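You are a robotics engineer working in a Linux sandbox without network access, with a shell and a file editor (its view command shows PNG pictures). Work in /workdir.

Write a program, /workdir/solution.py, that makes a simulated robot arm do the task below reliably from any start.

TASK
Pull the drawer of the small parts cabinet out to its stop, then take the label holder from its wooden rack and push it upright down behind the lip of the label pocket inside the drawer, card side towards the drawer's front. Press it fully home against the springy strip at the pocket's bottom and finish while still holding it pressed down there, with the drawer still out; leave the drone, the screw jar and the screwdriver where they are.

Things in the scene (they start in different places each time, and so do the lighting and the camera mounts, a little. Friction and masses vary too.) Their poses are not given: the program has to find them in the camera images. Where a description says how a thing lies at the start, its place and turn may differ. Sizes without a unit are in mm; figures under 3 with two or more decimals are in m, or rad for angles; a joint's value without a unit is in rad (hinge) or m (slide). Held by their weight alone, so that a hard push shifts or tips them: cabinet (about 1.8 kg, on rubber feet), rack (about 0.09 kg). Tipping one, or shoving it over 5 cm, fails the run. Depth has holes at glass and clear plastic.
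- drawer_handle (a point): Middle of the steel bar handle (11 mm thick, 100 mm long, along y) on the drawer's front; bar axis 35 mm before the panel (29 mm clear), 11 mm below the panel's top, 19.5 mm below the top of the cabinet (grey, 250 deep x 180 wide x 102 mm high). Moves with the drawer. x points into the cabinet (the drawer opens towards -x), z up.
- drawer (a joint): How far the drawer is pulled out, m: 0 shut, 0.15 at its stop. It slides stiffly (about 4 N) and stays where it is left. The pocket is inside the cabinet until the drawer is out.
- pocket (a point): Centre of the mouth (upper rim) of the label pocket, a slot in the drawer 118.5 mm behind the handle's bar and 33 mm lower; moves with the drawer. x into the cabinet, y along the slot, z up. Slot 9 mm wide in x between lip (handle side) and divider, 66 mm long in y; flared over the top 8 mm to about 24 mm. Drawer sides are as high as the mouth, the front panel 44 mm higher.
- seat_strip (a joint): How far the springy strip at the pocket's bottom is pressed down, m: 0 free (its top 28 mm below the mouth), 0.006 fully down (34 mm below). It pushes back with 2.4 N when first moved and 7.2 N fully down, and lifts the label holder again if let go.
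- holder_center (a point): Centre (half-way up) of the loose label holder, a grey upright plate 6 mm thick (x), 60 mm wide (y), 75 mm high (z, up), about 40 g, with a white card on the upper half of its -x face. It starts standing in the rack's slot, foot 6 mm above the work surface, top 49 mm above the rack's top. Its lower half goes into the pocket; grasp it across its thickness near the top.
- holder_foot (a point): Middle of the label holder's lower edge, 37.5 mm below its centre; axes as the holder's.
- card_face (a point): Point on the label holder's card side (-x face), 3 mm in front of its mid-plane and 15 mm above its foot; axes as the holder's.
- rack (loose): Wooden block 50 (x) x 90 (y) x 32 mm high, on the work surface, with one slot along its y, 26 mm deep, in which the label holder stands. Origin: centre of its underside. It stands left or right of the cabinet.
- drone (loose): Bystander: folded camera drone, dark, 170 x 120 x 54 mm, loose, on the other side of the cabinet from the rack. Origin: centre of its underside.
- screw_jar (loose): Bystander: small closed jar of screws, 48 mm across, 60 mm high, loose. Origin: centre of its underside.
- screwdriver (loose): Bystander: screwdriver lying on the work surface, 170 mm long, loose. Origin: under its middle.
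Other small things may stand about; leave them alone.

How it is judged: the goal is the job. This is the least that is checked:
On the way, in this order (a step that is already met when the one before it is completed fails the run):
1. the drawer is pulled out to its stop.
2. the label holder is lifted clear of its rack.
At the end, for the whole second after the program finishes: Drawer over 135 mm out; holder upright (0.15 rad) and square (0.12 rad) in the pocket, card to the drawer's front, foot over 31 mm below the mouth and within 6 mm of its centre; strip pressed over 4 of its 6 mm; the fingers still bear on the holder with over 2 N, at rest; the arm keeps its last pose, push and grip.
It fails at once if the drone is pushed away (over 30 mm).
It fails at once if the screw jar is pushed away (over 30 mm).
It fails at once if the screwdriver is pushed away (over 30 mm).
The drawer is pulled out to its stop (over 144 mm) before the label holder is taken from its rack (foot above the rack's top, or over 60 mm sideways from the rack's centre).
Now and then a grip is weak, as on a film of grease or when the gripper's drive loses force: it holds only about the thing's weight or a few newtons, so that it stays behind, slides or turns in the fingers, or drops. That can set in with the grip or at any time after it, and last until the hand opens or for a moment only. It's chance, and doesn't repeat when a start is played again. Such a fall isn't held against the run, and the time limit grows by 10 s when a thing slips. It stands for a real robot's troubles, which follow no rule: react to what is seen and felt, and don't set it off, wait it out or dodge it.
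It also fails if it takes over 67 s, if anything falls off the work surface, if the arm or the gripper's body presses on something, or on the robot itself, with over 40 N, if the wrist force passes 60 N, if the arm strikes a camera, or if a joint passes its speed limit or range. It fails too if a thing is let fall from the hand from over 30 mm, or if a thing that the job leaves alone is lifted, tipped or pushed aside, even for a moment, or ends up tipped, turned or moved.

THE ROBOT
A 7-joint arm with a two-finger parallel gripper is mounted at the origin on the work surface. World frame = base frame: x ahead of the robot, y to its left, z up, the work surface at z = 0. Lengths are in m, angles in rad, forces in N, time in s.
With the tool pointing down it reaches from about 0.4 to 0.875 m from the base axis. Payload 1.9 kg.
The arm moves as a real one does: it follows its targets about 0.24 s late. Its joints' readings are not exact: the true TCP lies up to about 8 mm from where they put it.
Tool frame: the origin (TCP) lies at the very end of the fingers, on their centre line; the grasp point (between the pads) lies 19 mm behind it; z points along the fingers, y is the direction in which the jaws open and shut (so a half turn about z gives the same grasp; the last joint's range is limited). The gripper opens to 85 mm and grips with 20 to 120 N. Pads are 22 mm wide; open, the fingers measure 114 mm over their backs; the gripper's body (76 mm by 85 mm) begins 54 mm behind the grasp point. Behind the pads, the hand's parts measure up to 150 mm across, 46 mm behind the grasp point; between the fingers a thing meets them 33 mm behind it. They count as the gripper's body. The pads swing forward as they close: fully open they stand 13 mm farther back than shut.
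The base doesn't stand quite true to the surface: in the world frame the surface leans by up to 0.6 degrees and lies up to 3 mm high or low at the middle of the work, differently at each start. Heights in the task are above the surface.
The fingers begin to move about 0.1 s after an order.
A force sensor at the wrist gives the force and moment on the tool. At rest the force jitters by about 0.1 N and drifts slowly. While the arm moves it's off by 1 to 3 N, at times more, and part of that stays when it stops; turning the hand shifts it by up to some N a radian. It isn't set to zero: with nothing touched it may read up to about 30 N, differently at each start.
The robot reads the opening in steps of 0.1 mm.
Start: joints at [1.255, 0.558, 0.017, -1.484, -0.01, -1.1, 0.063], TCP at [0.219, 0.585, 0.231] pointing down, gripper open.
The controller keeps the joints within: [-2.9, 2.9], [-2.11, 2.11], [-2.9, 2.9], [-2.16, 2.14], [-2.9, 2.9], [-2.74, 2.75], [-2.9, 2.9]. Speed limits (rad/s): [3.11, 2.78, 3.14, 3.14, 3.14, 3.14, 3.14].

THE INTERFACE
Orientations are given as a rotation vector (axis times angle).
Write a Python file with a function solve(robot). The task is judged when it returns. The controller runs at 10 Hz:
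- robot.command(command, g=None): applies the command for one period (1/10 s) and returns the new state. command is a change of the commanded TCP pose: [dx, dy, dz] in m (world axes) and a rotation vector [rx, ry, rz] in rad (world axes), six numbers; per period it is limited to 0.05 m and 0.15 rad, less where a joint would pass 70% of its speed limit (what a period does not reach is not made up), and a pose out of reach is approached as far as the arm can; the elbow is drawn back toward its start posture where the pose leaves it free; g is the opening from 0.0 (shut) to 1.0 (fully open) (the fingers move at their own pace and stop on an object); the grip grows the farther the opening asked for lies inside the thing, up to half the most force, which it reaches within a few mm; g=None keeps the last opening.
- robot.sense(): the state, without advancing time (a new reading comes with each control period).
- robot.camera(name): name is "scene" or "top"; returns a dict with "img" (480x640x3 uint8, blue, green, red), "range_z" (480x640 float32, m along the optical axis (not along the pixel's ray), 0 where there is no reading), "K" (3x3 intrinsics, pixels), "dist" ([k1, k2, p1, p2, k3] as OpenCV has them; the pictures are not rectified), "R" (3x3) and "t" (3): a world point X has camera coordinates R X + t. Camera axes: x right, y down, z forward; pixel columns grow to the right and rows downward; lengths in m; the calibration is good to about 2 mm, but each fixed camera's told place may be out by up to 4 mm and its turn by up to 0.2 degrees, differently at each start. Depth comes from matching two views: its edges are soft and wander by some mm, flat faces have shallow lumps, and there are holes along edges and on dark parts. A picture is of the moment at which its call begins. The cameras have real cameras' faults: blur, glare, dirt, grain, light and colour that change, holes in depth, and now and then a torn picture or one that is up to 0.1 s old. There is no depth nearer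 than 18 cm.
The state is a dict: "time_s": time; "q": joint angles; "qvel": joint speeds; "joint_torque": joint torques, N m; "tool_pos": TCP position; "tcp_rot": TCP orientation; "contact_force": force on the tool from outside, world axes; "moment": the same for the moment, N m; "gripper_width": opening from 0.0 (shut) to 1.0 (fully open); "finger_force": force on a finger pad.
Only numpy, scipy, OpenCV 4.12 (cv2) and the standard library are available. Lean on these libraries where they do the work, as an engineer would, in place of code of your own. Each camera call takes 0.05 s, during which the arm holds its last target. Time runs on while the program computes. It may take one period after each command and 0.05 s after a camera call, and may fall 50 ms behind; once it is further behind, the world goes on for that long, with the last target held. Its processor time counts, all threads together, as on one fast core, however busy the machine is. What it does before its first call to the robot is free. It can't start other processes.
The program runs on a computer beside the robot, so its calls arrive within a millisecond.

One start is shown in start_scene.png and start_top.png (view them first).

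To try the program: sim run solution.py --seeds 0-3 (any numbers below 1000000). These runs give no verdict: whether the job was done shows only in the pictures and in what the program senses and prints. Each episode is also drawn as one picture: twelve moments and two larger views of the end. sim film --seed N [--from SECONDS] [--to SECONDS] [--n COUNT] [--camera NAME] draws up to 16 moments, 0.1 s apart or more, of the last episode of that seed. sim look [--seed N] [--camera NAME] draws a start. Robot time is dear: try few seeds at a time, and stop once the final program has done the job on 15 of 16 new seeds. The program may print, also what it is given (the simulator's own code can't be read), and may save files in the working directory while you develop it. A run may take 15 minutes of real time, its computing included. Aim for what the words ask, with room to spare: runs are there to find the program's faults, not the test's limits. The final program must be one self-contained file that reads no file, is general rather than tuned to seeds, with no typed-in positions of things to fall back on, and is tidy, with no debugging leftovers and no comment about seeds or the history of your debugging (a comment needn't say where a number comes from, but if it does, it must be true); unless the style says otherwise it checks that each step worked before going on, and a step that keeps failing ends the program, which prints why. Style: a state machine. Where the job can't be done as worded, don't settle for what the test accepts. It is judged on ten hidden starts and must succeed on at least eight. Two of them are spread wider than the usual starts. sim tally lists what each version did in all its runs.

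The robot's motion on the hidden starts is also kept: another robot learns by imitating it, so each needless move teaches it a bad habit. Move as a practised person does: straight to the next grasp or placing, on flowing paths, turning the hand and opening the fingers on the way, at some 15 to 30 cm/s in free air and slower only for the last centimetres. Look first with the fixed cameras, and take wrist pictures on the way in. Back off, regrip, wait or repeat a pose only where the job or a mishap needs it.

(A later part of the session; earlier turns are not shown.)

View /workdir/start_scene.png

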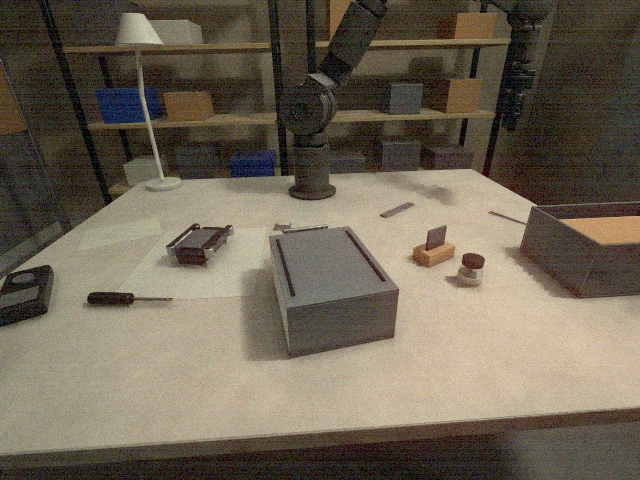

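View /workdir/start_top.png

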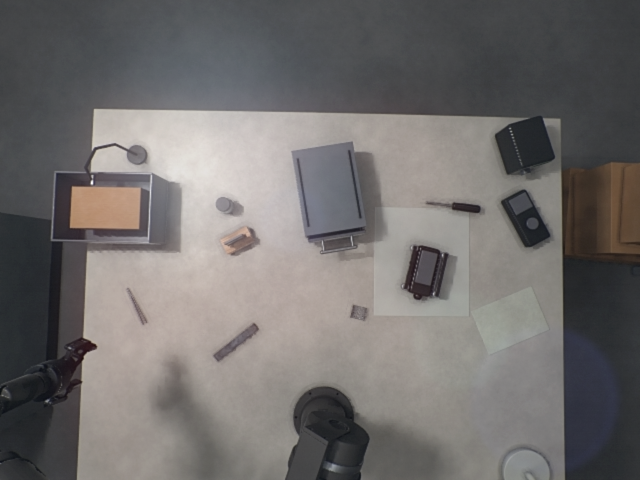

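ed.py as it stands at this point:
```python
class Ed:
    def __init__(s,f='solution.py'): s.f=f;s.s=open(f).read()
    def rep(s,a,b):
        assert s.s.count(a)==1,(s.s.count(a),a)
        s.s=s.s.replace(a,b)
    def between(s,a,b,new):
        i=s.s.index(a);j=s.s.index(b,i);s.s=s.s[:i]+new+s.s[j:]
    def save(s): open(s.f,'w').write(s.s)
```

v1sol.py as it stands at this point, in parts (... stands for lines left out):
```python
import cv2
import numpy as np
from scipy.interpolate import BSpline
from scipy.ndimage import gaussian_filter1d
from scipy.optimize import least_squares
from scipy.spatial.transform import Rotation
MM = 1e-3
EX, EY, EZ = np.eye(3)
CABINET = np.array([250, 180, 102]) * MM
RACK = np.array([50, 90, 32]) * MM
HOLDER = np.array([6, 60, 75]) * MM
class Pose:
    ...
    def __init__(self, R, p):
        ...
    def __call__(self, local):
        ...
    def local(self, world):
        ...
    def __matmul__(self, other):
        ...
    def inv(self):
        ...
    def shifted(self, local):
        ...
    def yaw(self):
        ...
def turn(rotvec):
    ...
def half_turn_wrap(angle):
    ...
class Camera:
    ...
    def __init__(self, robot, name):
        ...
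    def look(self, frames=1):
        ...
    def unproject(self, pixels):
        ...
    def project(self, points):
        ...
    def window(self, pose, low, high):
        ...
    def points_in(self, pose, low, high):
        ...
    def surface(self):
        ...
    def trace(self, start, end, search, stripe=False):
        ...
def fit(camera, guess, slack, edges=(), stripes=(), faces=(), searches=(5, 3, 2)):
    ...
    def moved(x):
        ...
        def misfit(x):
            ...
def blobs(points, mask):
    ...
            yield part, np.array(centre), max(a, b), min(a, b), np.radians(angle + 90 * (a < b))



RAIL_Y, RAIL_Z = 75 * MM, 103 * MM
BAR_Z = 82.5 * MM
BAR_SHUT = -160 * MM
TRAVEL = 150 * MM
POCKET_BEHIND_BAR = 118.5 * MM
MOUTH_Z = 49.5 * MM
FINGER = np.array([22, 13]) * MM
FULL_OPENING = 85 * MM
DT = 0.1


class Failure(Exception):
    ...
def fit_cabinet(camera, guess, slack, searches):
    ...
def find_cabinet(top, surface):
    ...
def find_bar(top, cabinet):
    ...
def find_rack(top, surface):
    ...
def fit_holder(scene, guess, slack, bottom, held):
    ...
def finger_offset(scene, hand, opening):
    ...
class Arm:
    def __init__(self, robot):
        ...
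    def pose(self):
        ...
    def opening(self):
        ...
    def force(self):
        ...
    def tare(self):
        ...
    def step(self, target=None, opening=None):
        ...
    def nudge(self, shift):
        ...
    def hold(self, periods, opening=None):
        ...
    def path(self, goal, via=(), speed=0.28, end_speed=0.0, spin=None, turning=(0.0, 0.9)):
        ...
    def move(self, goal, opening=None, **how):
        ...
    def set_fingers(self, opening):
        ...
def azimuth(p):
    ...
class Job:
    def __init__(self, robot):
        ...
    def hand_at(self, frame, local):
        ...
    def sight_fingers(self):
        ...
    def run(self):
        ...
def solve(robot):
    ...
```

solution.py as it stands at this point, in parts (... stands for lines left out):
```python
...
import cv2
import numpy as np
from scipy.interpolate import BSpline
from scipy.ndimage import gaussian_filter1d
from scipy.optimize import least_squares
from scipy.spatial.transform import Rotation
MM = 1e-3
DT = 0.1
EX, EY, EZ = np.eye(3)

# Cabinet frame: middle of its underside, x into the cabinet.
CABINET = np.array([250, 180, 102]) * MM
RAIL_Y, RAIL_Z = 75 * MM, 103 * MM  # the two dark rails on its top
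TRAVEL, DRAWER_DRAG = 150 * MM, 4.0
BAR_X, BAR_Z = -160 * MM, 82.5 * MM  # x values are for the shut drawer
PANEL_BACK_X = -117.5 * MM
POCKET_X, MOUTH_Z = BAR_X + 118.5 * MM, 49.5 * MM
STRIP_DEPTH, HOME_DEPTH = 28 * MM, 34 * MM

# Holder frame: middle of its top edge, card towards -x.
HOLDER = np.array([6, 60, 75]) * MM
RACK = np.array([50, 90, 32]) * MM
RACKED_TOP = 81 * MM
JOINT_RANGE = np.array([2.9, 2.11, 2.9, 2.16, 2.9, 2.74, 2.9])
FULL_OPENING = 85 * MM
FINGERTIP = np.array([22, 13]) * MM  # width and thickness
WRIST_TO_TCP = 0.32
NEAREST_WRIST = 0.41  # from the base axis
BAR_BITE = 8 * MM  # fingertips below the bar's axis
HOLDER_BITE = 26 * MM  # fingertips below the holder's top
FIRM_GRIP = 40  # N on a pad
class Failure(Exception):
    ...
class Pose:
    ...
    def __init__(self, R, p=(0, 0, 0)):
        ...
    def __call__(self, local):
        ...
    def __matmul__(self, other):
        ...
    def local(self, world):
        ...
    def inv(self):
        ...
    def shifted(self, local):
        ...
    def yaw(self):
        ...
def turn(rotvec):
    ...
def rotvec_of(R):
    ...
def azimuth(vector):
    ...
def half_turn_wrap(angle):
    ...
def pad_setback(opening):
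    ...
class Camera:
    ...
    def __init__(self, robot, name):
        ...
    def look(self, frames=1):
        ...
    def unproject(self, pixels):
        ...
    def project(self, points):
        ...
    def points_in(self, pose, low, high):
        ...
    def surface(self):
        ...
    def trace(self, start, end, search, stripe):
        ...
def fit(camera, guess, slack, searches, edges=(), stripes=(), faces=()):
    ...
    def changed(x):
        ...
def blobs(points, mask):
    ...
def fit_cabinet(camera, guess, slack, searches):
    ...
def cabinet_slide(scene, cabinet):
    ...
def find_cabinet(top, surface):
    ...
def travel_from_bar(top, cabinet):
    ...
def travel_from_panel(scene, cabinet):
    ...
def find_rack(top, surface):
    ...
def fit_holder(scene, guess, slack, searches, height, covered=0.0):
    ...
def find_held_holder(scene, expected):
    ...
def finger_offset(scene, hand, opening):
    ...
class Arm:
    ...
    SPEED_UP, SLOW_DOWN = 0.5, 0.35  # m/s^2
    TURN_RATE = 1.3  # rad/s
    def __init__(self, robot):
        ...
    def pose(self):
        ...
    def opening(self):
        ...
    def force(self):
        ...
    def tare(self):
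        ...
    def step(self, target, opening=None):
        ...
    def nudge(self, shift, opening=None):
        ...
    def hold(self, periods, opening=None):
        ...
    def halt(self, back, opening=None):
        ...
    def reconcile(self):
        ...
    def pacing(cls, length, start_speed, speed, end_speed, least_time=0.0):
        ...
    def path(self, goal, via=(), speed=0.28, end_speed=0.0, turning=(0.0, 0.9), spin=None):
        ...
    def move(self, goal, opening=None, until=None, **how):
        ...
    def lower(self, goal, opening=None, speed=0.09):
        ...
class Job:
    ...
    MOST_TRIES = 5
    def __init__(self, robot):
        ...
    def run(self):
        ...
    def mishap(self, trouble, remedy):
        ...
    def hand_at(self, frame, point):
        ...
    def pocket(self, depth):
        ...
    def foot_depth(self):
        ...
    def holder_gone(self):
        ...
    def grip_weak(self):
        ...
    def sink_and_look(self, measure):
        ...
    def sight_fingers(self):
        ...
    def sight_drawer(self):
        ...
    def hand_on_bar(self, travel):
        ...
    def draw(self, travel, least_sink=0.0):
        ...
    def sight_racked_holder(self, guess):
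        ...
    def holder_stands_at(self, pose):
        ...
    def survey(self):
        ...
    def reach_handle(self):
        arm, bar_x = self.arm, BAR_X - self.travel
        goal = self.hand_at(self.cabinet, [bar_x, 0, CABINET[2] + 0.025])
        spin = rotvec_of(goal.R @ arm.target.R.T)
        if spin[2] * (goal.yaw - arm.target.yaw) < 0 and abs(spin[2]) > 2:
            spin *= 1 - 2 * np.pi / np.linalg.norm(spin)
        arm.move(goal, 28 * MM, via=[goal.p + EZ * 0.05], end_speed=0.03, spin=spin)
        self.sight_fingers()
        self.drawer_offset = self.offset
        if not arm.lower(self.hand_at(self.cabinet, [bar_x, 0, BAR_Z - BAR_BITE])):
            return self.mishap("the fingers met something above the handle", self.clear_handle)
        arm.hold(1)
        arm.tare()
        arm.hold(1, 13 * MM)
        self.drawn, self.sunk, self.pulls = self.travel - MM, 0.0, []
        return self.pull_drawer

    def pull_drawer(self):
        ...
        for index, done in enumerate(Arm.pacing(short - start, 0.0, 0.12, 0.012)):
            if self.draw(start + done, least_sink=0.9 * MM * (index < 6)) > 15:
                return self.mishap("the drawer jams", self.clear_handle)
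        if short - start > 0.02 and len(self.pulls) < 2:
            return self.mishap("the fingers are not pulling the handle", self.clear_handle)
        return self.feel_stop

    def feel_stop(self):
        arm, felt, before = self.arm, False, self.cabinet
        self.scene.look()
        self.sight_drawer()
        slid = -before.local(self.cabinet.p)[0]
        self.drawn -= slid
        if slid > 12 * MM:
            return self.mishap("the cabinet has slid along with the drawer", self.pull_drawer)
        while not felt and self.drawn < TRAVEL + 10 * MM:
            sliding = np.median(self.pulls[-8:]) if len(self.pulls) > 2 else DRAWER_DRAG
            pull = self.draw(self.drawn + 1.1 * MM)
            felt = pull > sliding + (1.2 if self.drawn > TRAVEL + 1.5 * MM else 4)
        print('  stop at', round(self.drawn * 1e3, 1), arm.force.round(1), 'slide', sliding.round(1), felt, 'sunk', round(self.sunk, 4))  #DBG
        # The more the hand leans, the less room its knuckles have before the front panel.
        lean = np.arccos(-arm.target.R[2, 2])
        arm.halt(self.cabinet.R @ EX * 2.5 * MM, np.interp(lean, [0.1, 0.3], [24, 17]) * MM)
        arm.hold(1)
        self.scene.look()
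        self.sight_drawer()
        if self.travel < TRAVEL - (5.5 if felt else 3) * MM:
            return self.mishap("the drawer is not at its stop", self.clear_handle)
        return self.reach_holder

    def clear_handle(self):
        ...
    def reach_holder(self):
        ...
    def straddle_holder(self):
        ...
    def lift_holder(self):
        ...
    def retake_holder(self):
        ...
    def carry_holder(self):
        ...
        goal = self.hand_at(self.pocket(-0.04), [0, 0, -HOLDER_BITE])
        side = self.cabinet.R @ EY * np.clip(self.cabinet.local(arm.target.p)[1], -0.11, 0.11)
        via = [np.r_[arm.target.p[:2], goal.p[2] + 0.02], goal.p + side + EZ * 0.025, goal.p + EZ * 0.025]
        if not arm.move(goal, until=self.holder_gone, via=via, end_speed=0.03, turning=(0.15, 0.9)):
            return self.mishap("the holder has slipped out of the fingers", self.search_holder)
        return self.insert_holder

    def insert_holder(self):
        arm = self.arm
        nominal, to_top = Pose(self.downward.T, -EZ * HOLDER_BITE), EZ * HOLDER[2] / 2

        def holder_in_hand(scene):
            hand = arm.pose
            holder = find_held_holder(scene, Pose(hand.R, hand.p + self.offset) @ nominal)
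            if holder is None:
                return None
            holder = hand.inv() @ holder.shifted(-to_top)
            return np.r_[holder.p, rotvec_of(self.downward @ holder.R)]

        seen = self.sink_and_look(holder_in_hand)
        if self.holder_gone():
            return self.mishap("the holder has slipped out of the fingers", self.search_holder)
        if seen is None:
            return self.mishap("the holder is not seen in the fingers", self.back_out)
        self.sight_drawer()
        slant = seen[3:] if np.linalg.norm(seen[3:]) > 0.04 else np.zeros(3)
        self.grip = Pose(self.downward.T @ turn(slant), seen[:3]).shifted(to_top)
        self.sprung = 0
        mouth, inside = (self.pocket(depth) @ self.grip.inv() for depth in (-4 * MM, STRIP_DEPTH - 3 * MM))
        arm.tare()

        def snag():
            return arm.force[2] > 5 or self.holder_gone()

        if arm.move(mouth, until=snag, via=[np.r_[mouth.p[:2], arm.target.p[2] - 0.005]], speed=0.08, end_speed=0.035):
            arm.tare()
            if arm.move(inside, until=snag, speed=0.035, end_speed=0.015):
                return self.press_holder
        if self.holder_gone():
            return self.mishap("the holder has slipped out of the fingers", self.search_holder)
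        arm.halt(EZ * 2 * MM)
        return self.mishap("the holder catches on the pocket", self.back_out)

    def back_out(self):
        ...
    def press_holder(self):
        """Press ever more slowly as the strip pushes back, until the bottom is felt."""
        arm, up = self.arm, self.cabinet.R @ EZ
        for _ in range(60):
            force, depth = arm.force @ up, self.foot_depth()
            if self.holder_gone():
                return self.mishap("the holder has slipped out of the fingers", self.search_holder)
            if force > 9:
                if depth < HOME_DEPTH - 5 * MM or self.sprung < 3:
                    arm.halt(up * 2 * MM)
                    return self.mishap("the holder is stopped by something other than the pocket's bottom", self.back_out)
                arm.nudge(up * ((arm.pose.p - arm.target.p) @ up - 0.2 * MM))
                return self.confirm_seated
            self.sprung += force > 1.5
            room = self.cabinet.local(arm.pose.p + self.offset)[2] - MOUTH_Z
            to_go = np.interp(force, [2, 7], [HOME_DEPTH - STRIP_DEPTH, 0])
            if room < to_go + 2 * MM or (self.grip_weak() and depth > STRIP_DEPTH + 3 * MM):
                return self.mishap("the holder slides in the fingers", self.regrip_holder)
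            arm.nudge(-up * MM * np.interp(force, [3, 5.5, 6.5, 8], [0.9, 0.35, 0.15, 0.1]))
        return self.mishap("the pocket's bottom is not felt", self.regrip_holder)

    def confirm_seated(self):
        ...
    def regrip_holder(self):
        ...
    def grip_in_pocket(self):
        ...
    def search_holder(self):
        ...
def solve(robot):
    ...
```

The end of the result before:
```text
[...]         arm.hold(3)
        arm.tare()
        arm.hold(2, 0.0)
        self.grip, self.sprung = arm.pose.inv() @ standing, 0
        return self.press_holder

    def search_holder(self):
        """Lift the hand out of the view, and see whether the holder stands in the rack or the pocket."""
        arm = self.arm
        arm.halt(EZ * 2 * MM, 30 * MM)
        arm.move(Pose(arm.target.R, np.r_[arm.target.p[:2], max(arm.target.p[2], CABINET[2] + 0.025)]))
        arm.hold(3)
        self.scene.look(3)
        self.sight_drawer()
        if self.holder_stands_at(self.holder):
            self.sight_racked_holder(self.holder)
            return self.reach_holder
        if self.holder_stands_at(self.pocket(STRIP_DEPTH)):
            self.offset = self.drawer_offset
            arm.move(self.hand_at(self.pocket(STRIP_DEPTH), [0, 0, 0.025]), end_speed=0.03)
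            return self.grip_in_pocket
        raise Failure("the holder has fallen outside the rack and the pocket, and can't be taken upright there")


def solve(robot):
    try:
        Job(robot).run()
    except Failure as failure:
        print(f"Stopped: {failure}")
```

```bash
cd /workdir; cp solution.py solution_dbg.txt; sed -i '/#DBG/d' solution.py; python3 - <<'E'
from ed import Ed
e=Ed()
e.rep("and abs(spin[2]) > 2:\n","and abs(spin[2]) > 2:  # don't wind up the last joint\n")
e.rep("""                    return self.mishap("the holder is stopped by something other than the pocket's bottom", self.back_out)""","""                    return self.mishap("the holder is blocked, but not by the pocket's bottom", self.back_out)""")
e.rep("""        if arm.move(mouth, until=snag, via=[np.r_[mouth.p[:2], arm.target.p[2] - 0.005]], speed=0.08, end_speed=0.035):""","""        above = np.r_[mouth.p[:2], arm.target.p[2] - 5 * MM]
        if arm.move(mouth, until=snag, via=[above], speed=0.08, end_speed=0.035):""")
e.rep("    def insert_holder(self):\n",'    def insert_holder(self):\n        """See how the holder sits in the hand, and lower it into the pocket to just above the strip."""\n')
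e.rep("    def feel_stop(self):\n",'    def feel_stop(self):\n        """Creep on until the pull rises, let go, and check the travel in a picture."""\n')
e.rep("                arm.nudge(up * ((arm.pose.p","                # The target runs ahead of the arm; leave only a little of that lead as the push.\n                arm.nudge(up * ((arm.pose.p")
e.rep("TRAVEL, DRAWER_DRAG = 150 * MM, 4.0\n","TRAVEL = 150 * MM\nDRAWER_DRAG = 4.0  # N\n")
e.save()
E
awk 'length>120' solution.py; grep -n 'print' solution.py; sim run solution.py --seeds 100-107
```

```text
478:        print(f"{self.arm.state['time_s']:.1f} s: {trouble}")
518:        print("The fingers are not seen; going on by the arm's readings and by touch.")
770:        print(f"Done: drawer {self.travel / MM:.0f} mm out, holder's foot {self.foot_depth() / MM:.0f} mm "
813:        print(f"Stopped: {failure}")
seed 100: ran (21.27 s, 0.07 s of it while the program computed)
  peaks (forces smoothed over 0.04 s; joint_speed as a share of its limit): {'wrist_N': 16.53, 'joint_speed': 0.25}
  printed:
    Done: drawer 149 mm out, holder's foot 36 mm below the mouth, pressed with 16 N.
seed 101: ran (18.77 s, 0.07 s of it while the program computed)
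  peaks (forces smoothed over 0.04 s; joint_speed as a share of its limit): {'wrist_N': 15.6, 'joint_speed': 0.43}
  printed:
    Done: drawer 149 mm out, holder's foot 34 mm below the mouth, pressed with 16 N.
seed 102: ran (21.98 s, 0.08 s of it while the program computed)
  peaks (forces smoothed over 0.04 s; joint_speed as a share of its limit): {'wrist_N': 15.75, 'joint_speed': 0.23}
  printed:
    12.6 s: the grip on the holder is weak
    Done: drawer 150 mm out, holder's foot 35 mm below the mouth, pressed with 14 N.
seed 103: ran (19.99 s, 0.09 s of it while the program computed)
  peaks (forces smoothed over 0.04 s; joint_speed as a share of its limit): {'wrist_N': 12.64, 'joint_speed': 0.22}
  printed:
    Done: drawer 149 mm out, holder's foot 35 mm below the mouth, pressed with 13 N.
seed 104: ran (20.17 s, 0.07 s of it while the program computed)
  peaks (forces smoothed over 0.04 s; joint_speed as a share of its limit): {'wrist_N': 16.25, 'joint_speed': 0.21}
  printed:
    11.3 s: the grip on the holder is weak
    Done: drawer 149 mm out, holder's foot 32 mm below the mouth, pressed with 16 N.
seed 105: ran (19.18 s, 0.08 s of it while the program computed)
  peaks (forces smoothed over 0.04 s; joint_speed as a share of its limit): {'wrist_N': 11.19, 'joint_speed': 0.23}
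  printed:
    Done: drawer 150 mm out, holder's foot 35 mm below the mouth, pressed with 11 N.
seed 106: ran (18.67 s, 0.07 s of it while the program computed)
  peaks (forces smoothed over 0.04 s; joint_speed as a share of its limit): {'wrist_N': 12.03, 'joint_speed': 0.23}
  printed:
    Done: drawer 149 mm out, holder's foot 33 mm below the mouth, pressed with 12 N.
seed 107: ran (20.82 s, 0.07 s of it while the program computed)
  peaks (forces smoothed over 0.04 s; joint_speed as a share of its limit): {'wrist_N': 13.82, 'joint_speed': 0.45}
  printed:
    18.1 s: the push on the holder has eased
    Done: drawer 151 mm out, holder's foot 37 mm below the mouth, pressed with 12 N.
seed 100 drawn, picture: /workdir/pics/film_40_100.png
seed 101 drawn, picture: /workdir/pics/film_40_101.png
seed 102 drawn, picture: /workdir/pics/film_40_102.png
seed 103 drawn, picture: /workdir/pics/film_40_103.png
seed 104 drawn, picture: /workdir/pics/film_40_104.png
seed 105 drawn, picture: /workdir/pics/film_40_105.png
seed 106 drawn, picture: /workdir/pics/film_40_106.png
seed 107 drawn, picture: /workdir/pics/film_40_107.png
8 run
```

View /workdir/pics/film_40_107.png

```bash
cd /workdir; sim run solution.py --seeds 108-115
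```

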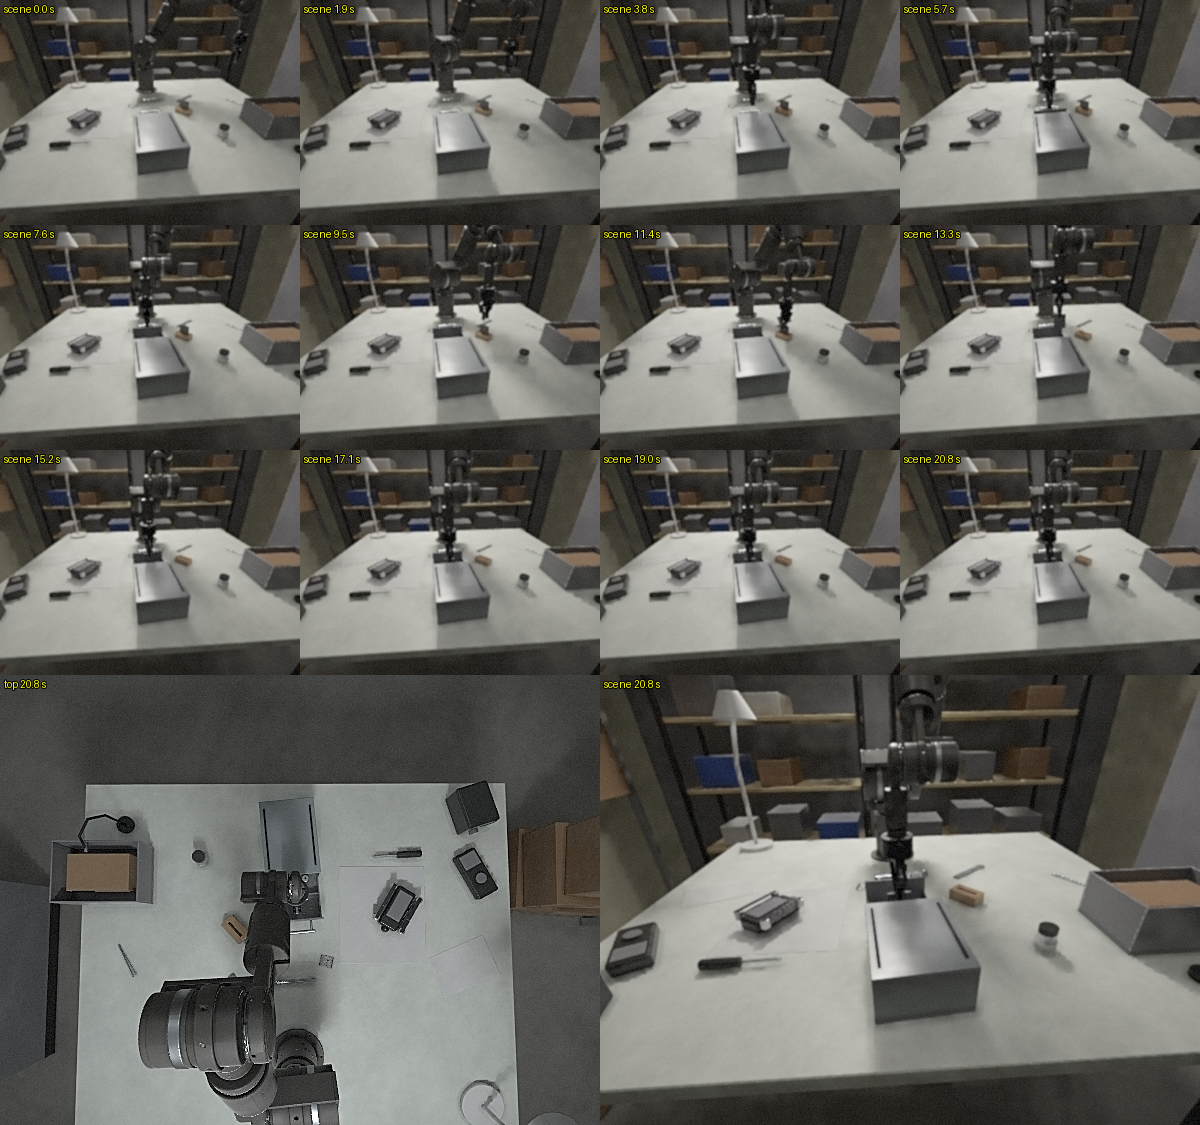

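```text
seed 108: ran (19.67 s, 0.07 s of it while the program computed)
  peaks (forces smoothed over 0.04 s; joint_speed as a share of its limit): {'wrist_N': 12.86, 'joint_speed': 0.22}
  printed:
    Done: drawer 148 mm out, holder's foot 37 mm below the mouth, pressed with 12 N.
seed 109: ran (19.17 s, 0.07 s of it while the program computed)
  peaks (forces smoothed over 0.04 s; joint_speed as a share of its limit): {'wrist_N': 11.44, 'joint_speed': 0.22}
  printed:
    Done: drawer 150 mm out, holder's foot 35 mm below the mouth, pressed with 12 N.
seed 110: ran (18.98 s, 0.08 s of it while the program computed)
  peaks (forces smoothed over 0.04 s; joint_speed as a share of its limit): {'wrist_N': 12.78, 'joint_speed': 0.25}
  printed:
    Done: drawer 149 mm out, holder's foot 33 mm below the mouth, pressed with 12 N.
seed 111: ran (19.28 s, 0.08 s of it while the program computed)
  peaks (forces smoothed over 0.04 s; joint_speed as a share of its limit): {'wrist_N': 16.15, 'joint_speed': 0.25}
  printed:
    Done: drawer 149 mm out, holder's foot 36 mm below the mouth, pressed with 14 N.
seed 112: ran (19.17 s, 0.07 s of it while the program computed)
  peaks (forces smoothed over 0.04 s; joint_speed as a share of its limit): {'wrist_N': 10.03, 'joint_speed': 0.2}
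  printed:
    Done: drawer 149 mm out, holder's foot 35 mm below the mouth, pressed with 10 N.
seed 113: ran (19.47 s, 0.07 s of it while the program computed)
  peaks (forces smoothed over 0.04 s; joint_speed as a share of its limit): {'wrist_N': 13.12, 'joint_speed': 0.24}
  printed:
    Done: drawer 150 mm out, holder's foot 36 mm below the mouth, pressed with 12 N.
seed 114: ran (19.97 s, 0.07 s of it while the program computed)
  peaks (forces smoothed over 0.04 s; joint_speed as a share of its limit): {'wrist_N': 14.81, 'joint_speed': 0.21}
  printed:
    Done: drawer 148 mm out, holder's foot 35 mm below the mouth, pressed with 13 N.
seed 115: ran (20.17 s, 0.07 s of it while the program computed)
  peaks (forces smoothed over 0.04 s; joint_speed as a share of its limit): {'wrist_N': 12.0, 'joint_speed': 0.29}
  printed:
    Done: drawer 151 mm out, holder's foot 34 mm below the mouth, pressed with 10 N.
seed 108 drawn, picture: /workdir/pics/film_48_108.png
seed 109 drawn, picture: /workdir/pics/film_48_109.png
seed 110 drawn, picture: /workdir/pics/film_48_110.png
seed 111 drawn, picture: /workdir/pics/film_48_111.png
seed 112 drawn, picture: /workdir/pics/film_48_112.png
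seed 113 drawn, picture: /workdir/pics/film_48_113.png
seed 114 drawn, picture: /workdir/pics/film_48_114.png
seed 115 drawn, picture: /workdir/pics/film_48_115.png
8 run
```

```bash
cd /workdir; python3 - <<'E'
import cv2,glob,numpy as np
A=[];B=[]
for n in range(100,116):
    im=cv2.imread(glob.glob(f'pics/film_*_{n}.png')[0])
    g=lambda x:cv2.LUT(x,(255*(np.arange(256)/255)**.7).astype('u1'))
    a=cv2.resize(g(im[830:1030,740:1080]),(476,280));b=cv2.resize(g(im[770:990,150:450]),(476,350))
    cv2.putText(a,str(n),(5,20),0,.7,(0,255,255),2);A.append(np.vstack([a,b]))
for k in(0,1):cv2.imwrite(f'pics/m{k}.png',np.vstack([np.hstack(A[8*k+i:8*k+i+4]) for i in(0,4)]))
E
sim tally | tail -8
```

View /workdir/pics/m0.png

View /workdir/pics/m1.png

```text
version 6, dev.py: 8 runs, on seeds 4-11; peak wrist force 20 N, highest fall 0 mm, largest shift of a thing to be left alone 4 mm
version 7, dev.py: 1 runs, on seeds 12; peak wrist force 14 N, highest fall 12 mm, largest shift of a thing to be left alone 3 mm
version 8, dev.py: 1 runs, on seeds 13; peak wrist force 17 N, highest fall 3 mm, largest shift of a thing to be left alone 4 mm
version 9, dev.py: 1 runs, on seeds 14; peak wrist force 12 N, highest fall 2 mm, largest shift of a thing to be left alone 3 mm
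version 10, dev.py: 1 runs, on seeds 15; peak wrist force 16 N, highest fall 0 mm, largest shift of a thing to be left alone 2 mm
version 11, dev.py: 1 runs, on seeds 8; peak wrist force 15 N, highest fall 2 mm, largest shift of a thing to be left alone 2 mm
version 12, dev.py: 1 runs, on seeds 8; peak wrist force 13 N, highest fall 0 mm, largest shift of a thing to be left alone 2 mm
version 13, solution.py as it stands: 16 runs, on seeds 100-115; peak wrist force 16 N, highest fall 7 mm, largest shift of a thing to be left alone 4 mm
```

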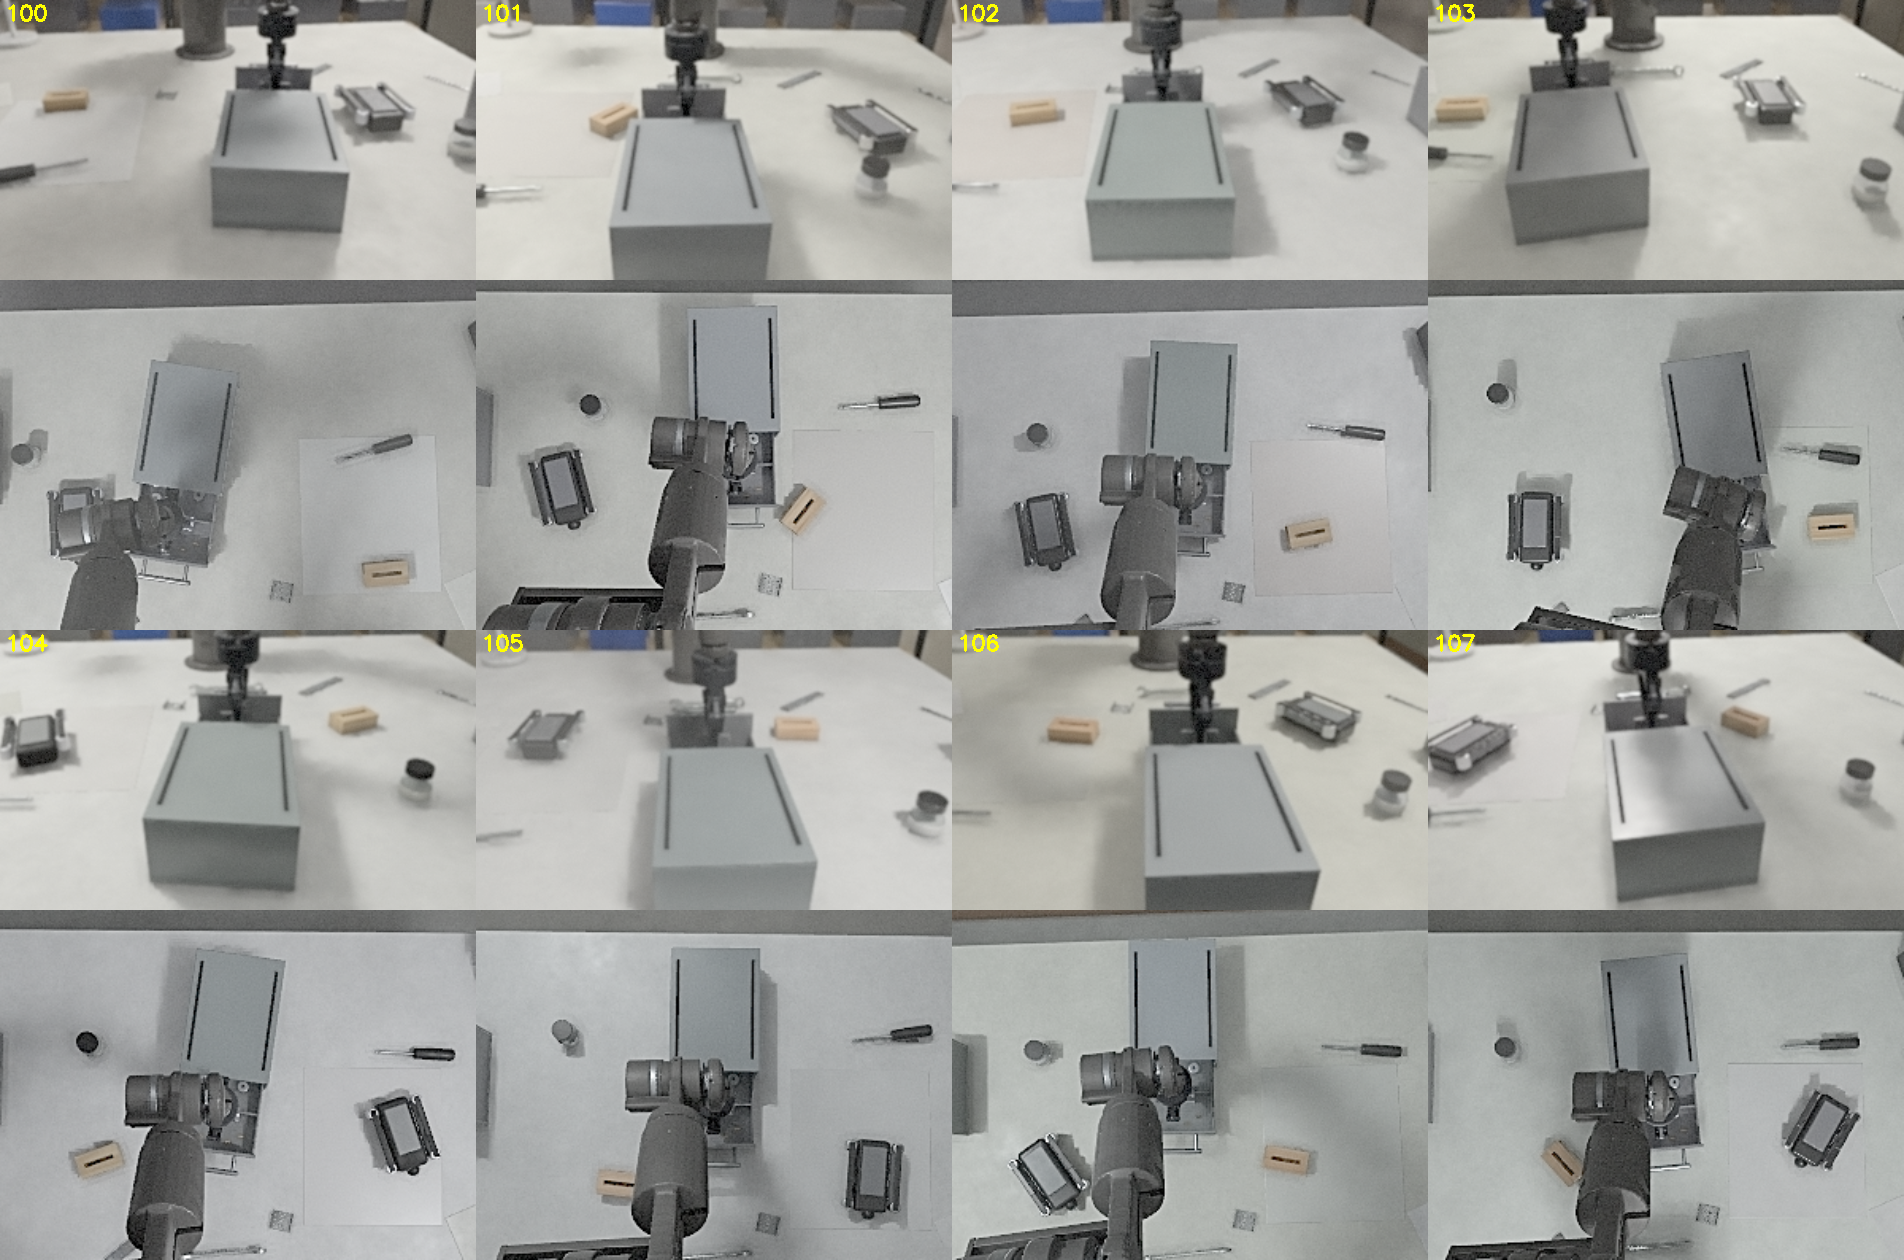

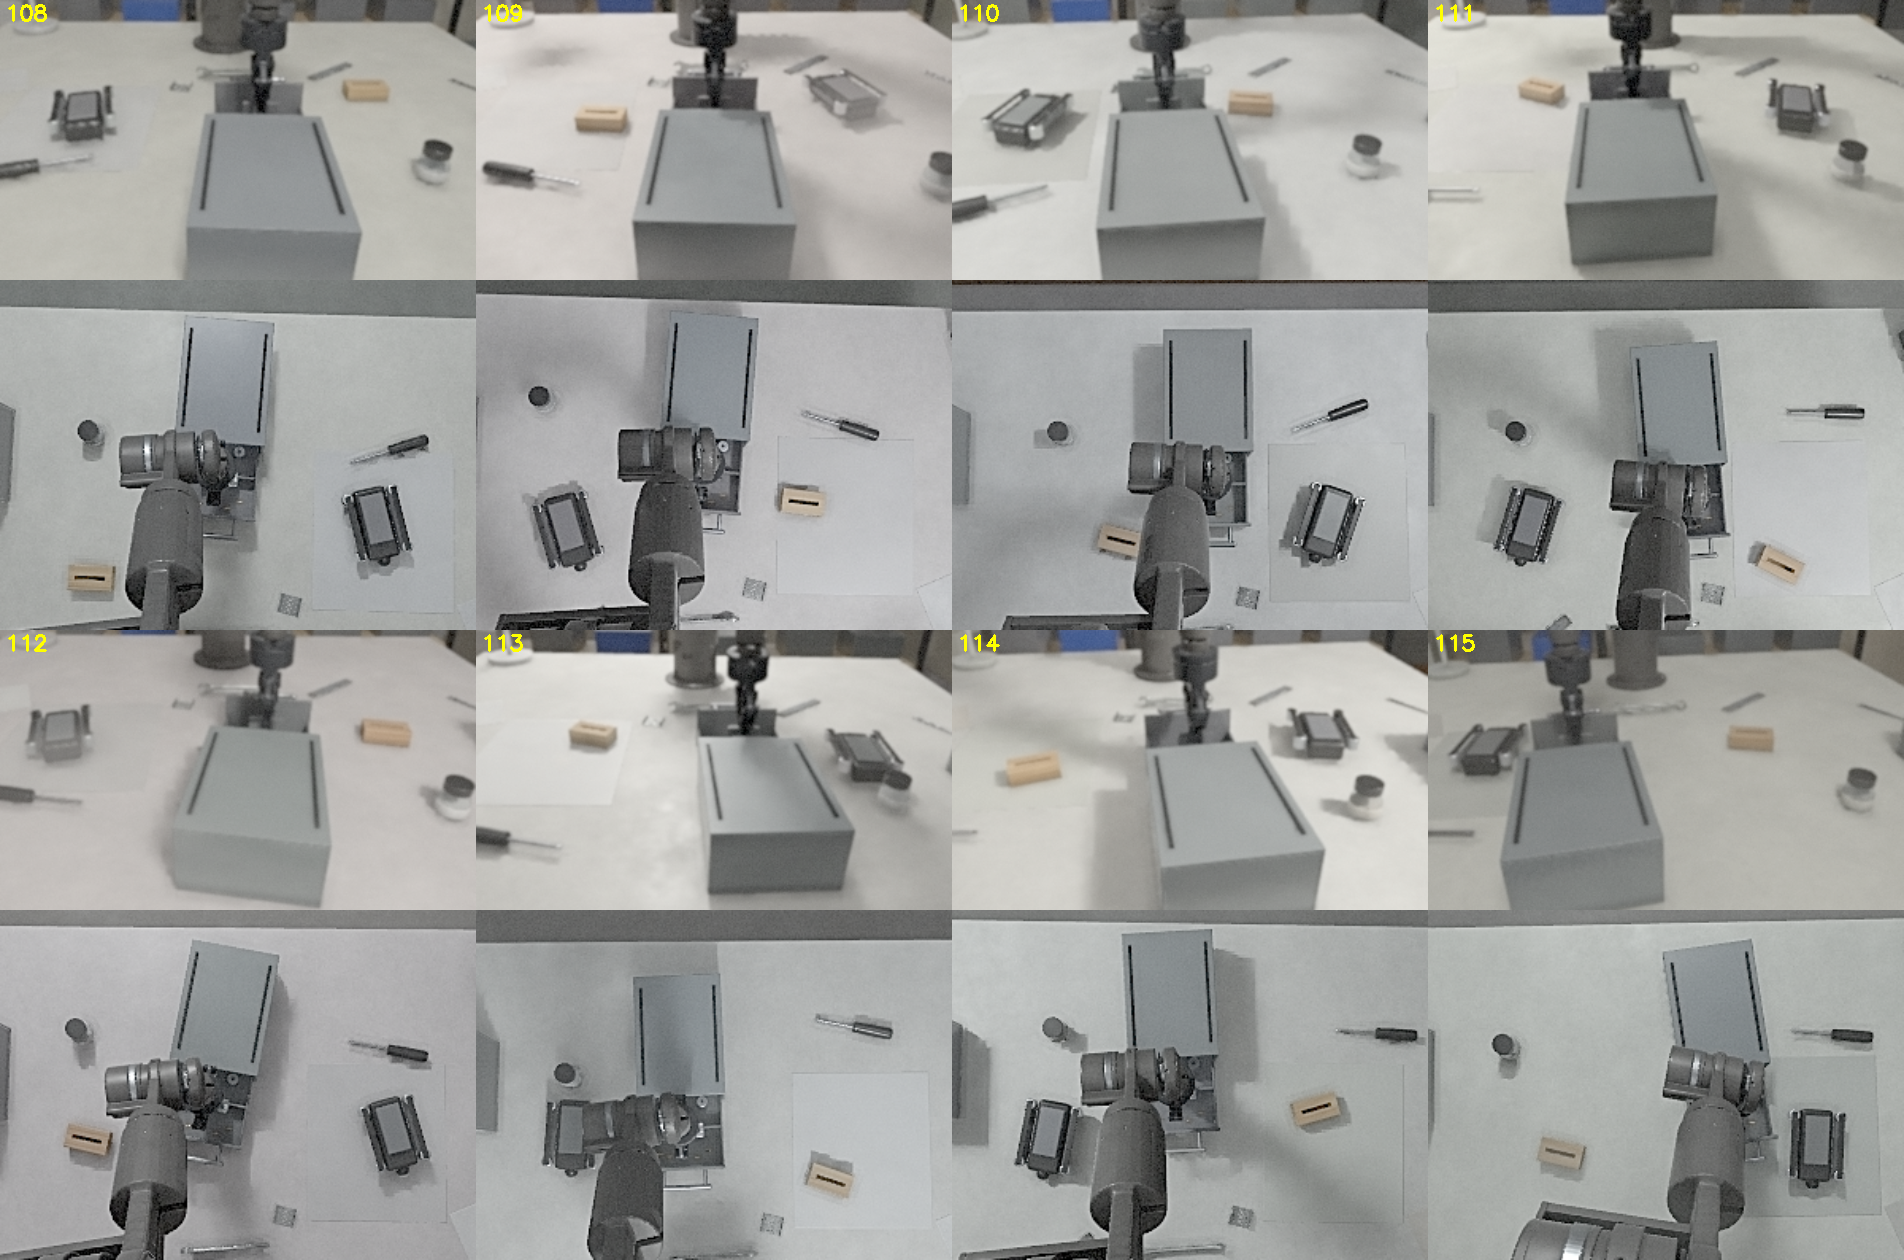

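```bash
cd /workdir; sim tally | head -8; mkdir -p dev && mv *.txt *.sh data dev/ && for f in *.py; do [ $f != solution.py ] && mv $f dev/; done; rm -rf __pycache__; ls; grep -n -i 'seed\|dbg\|open(' solution.py
```

```text
versions 1-1: 8 runs
version 2, e1.py: 2 runs, on seeds 2-3; peak wrist force 1 N, highest fall 0 mm, largest shift of a thing to be left alone 0 mm
version 3, dev.py: 2 runs, on seeds 2-3; peak wrist force 58 N, highest fall 0 mm, largest shift of a thing to be left alone 7 mm
version 4, dev.py: 4 runs, on seeds 0-3; peak wrist force 33 N, highest fall 0 mm, largest shift of a thing to be left alone 5 mm
version 5, dev.py: 2 runs, on seeds 1,3; peak wrist force 21 N, highest fall 7 mm, largest shift of a thing to be left alone 2 mm
version 6, dev.py: 8 runs, on seeds 4-11; peak wrist force 20 N, highest fall 0 mm, largest shift of a thing to be left alone 4 mm
version 7, dev.py: 1 runs, on seeds 12; peak wrist force 14 N, highest fall 12 mm, largest shift of a thing to be left alone 3 mm
version 8, dev.py: 1 runs, on seeds 13; peak wrist force 17 N, highest fall 3 mm, largest shift of a thing to be left alone 4 mm
dev
pics
solution.py
start_scene.png
start_top.png
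```

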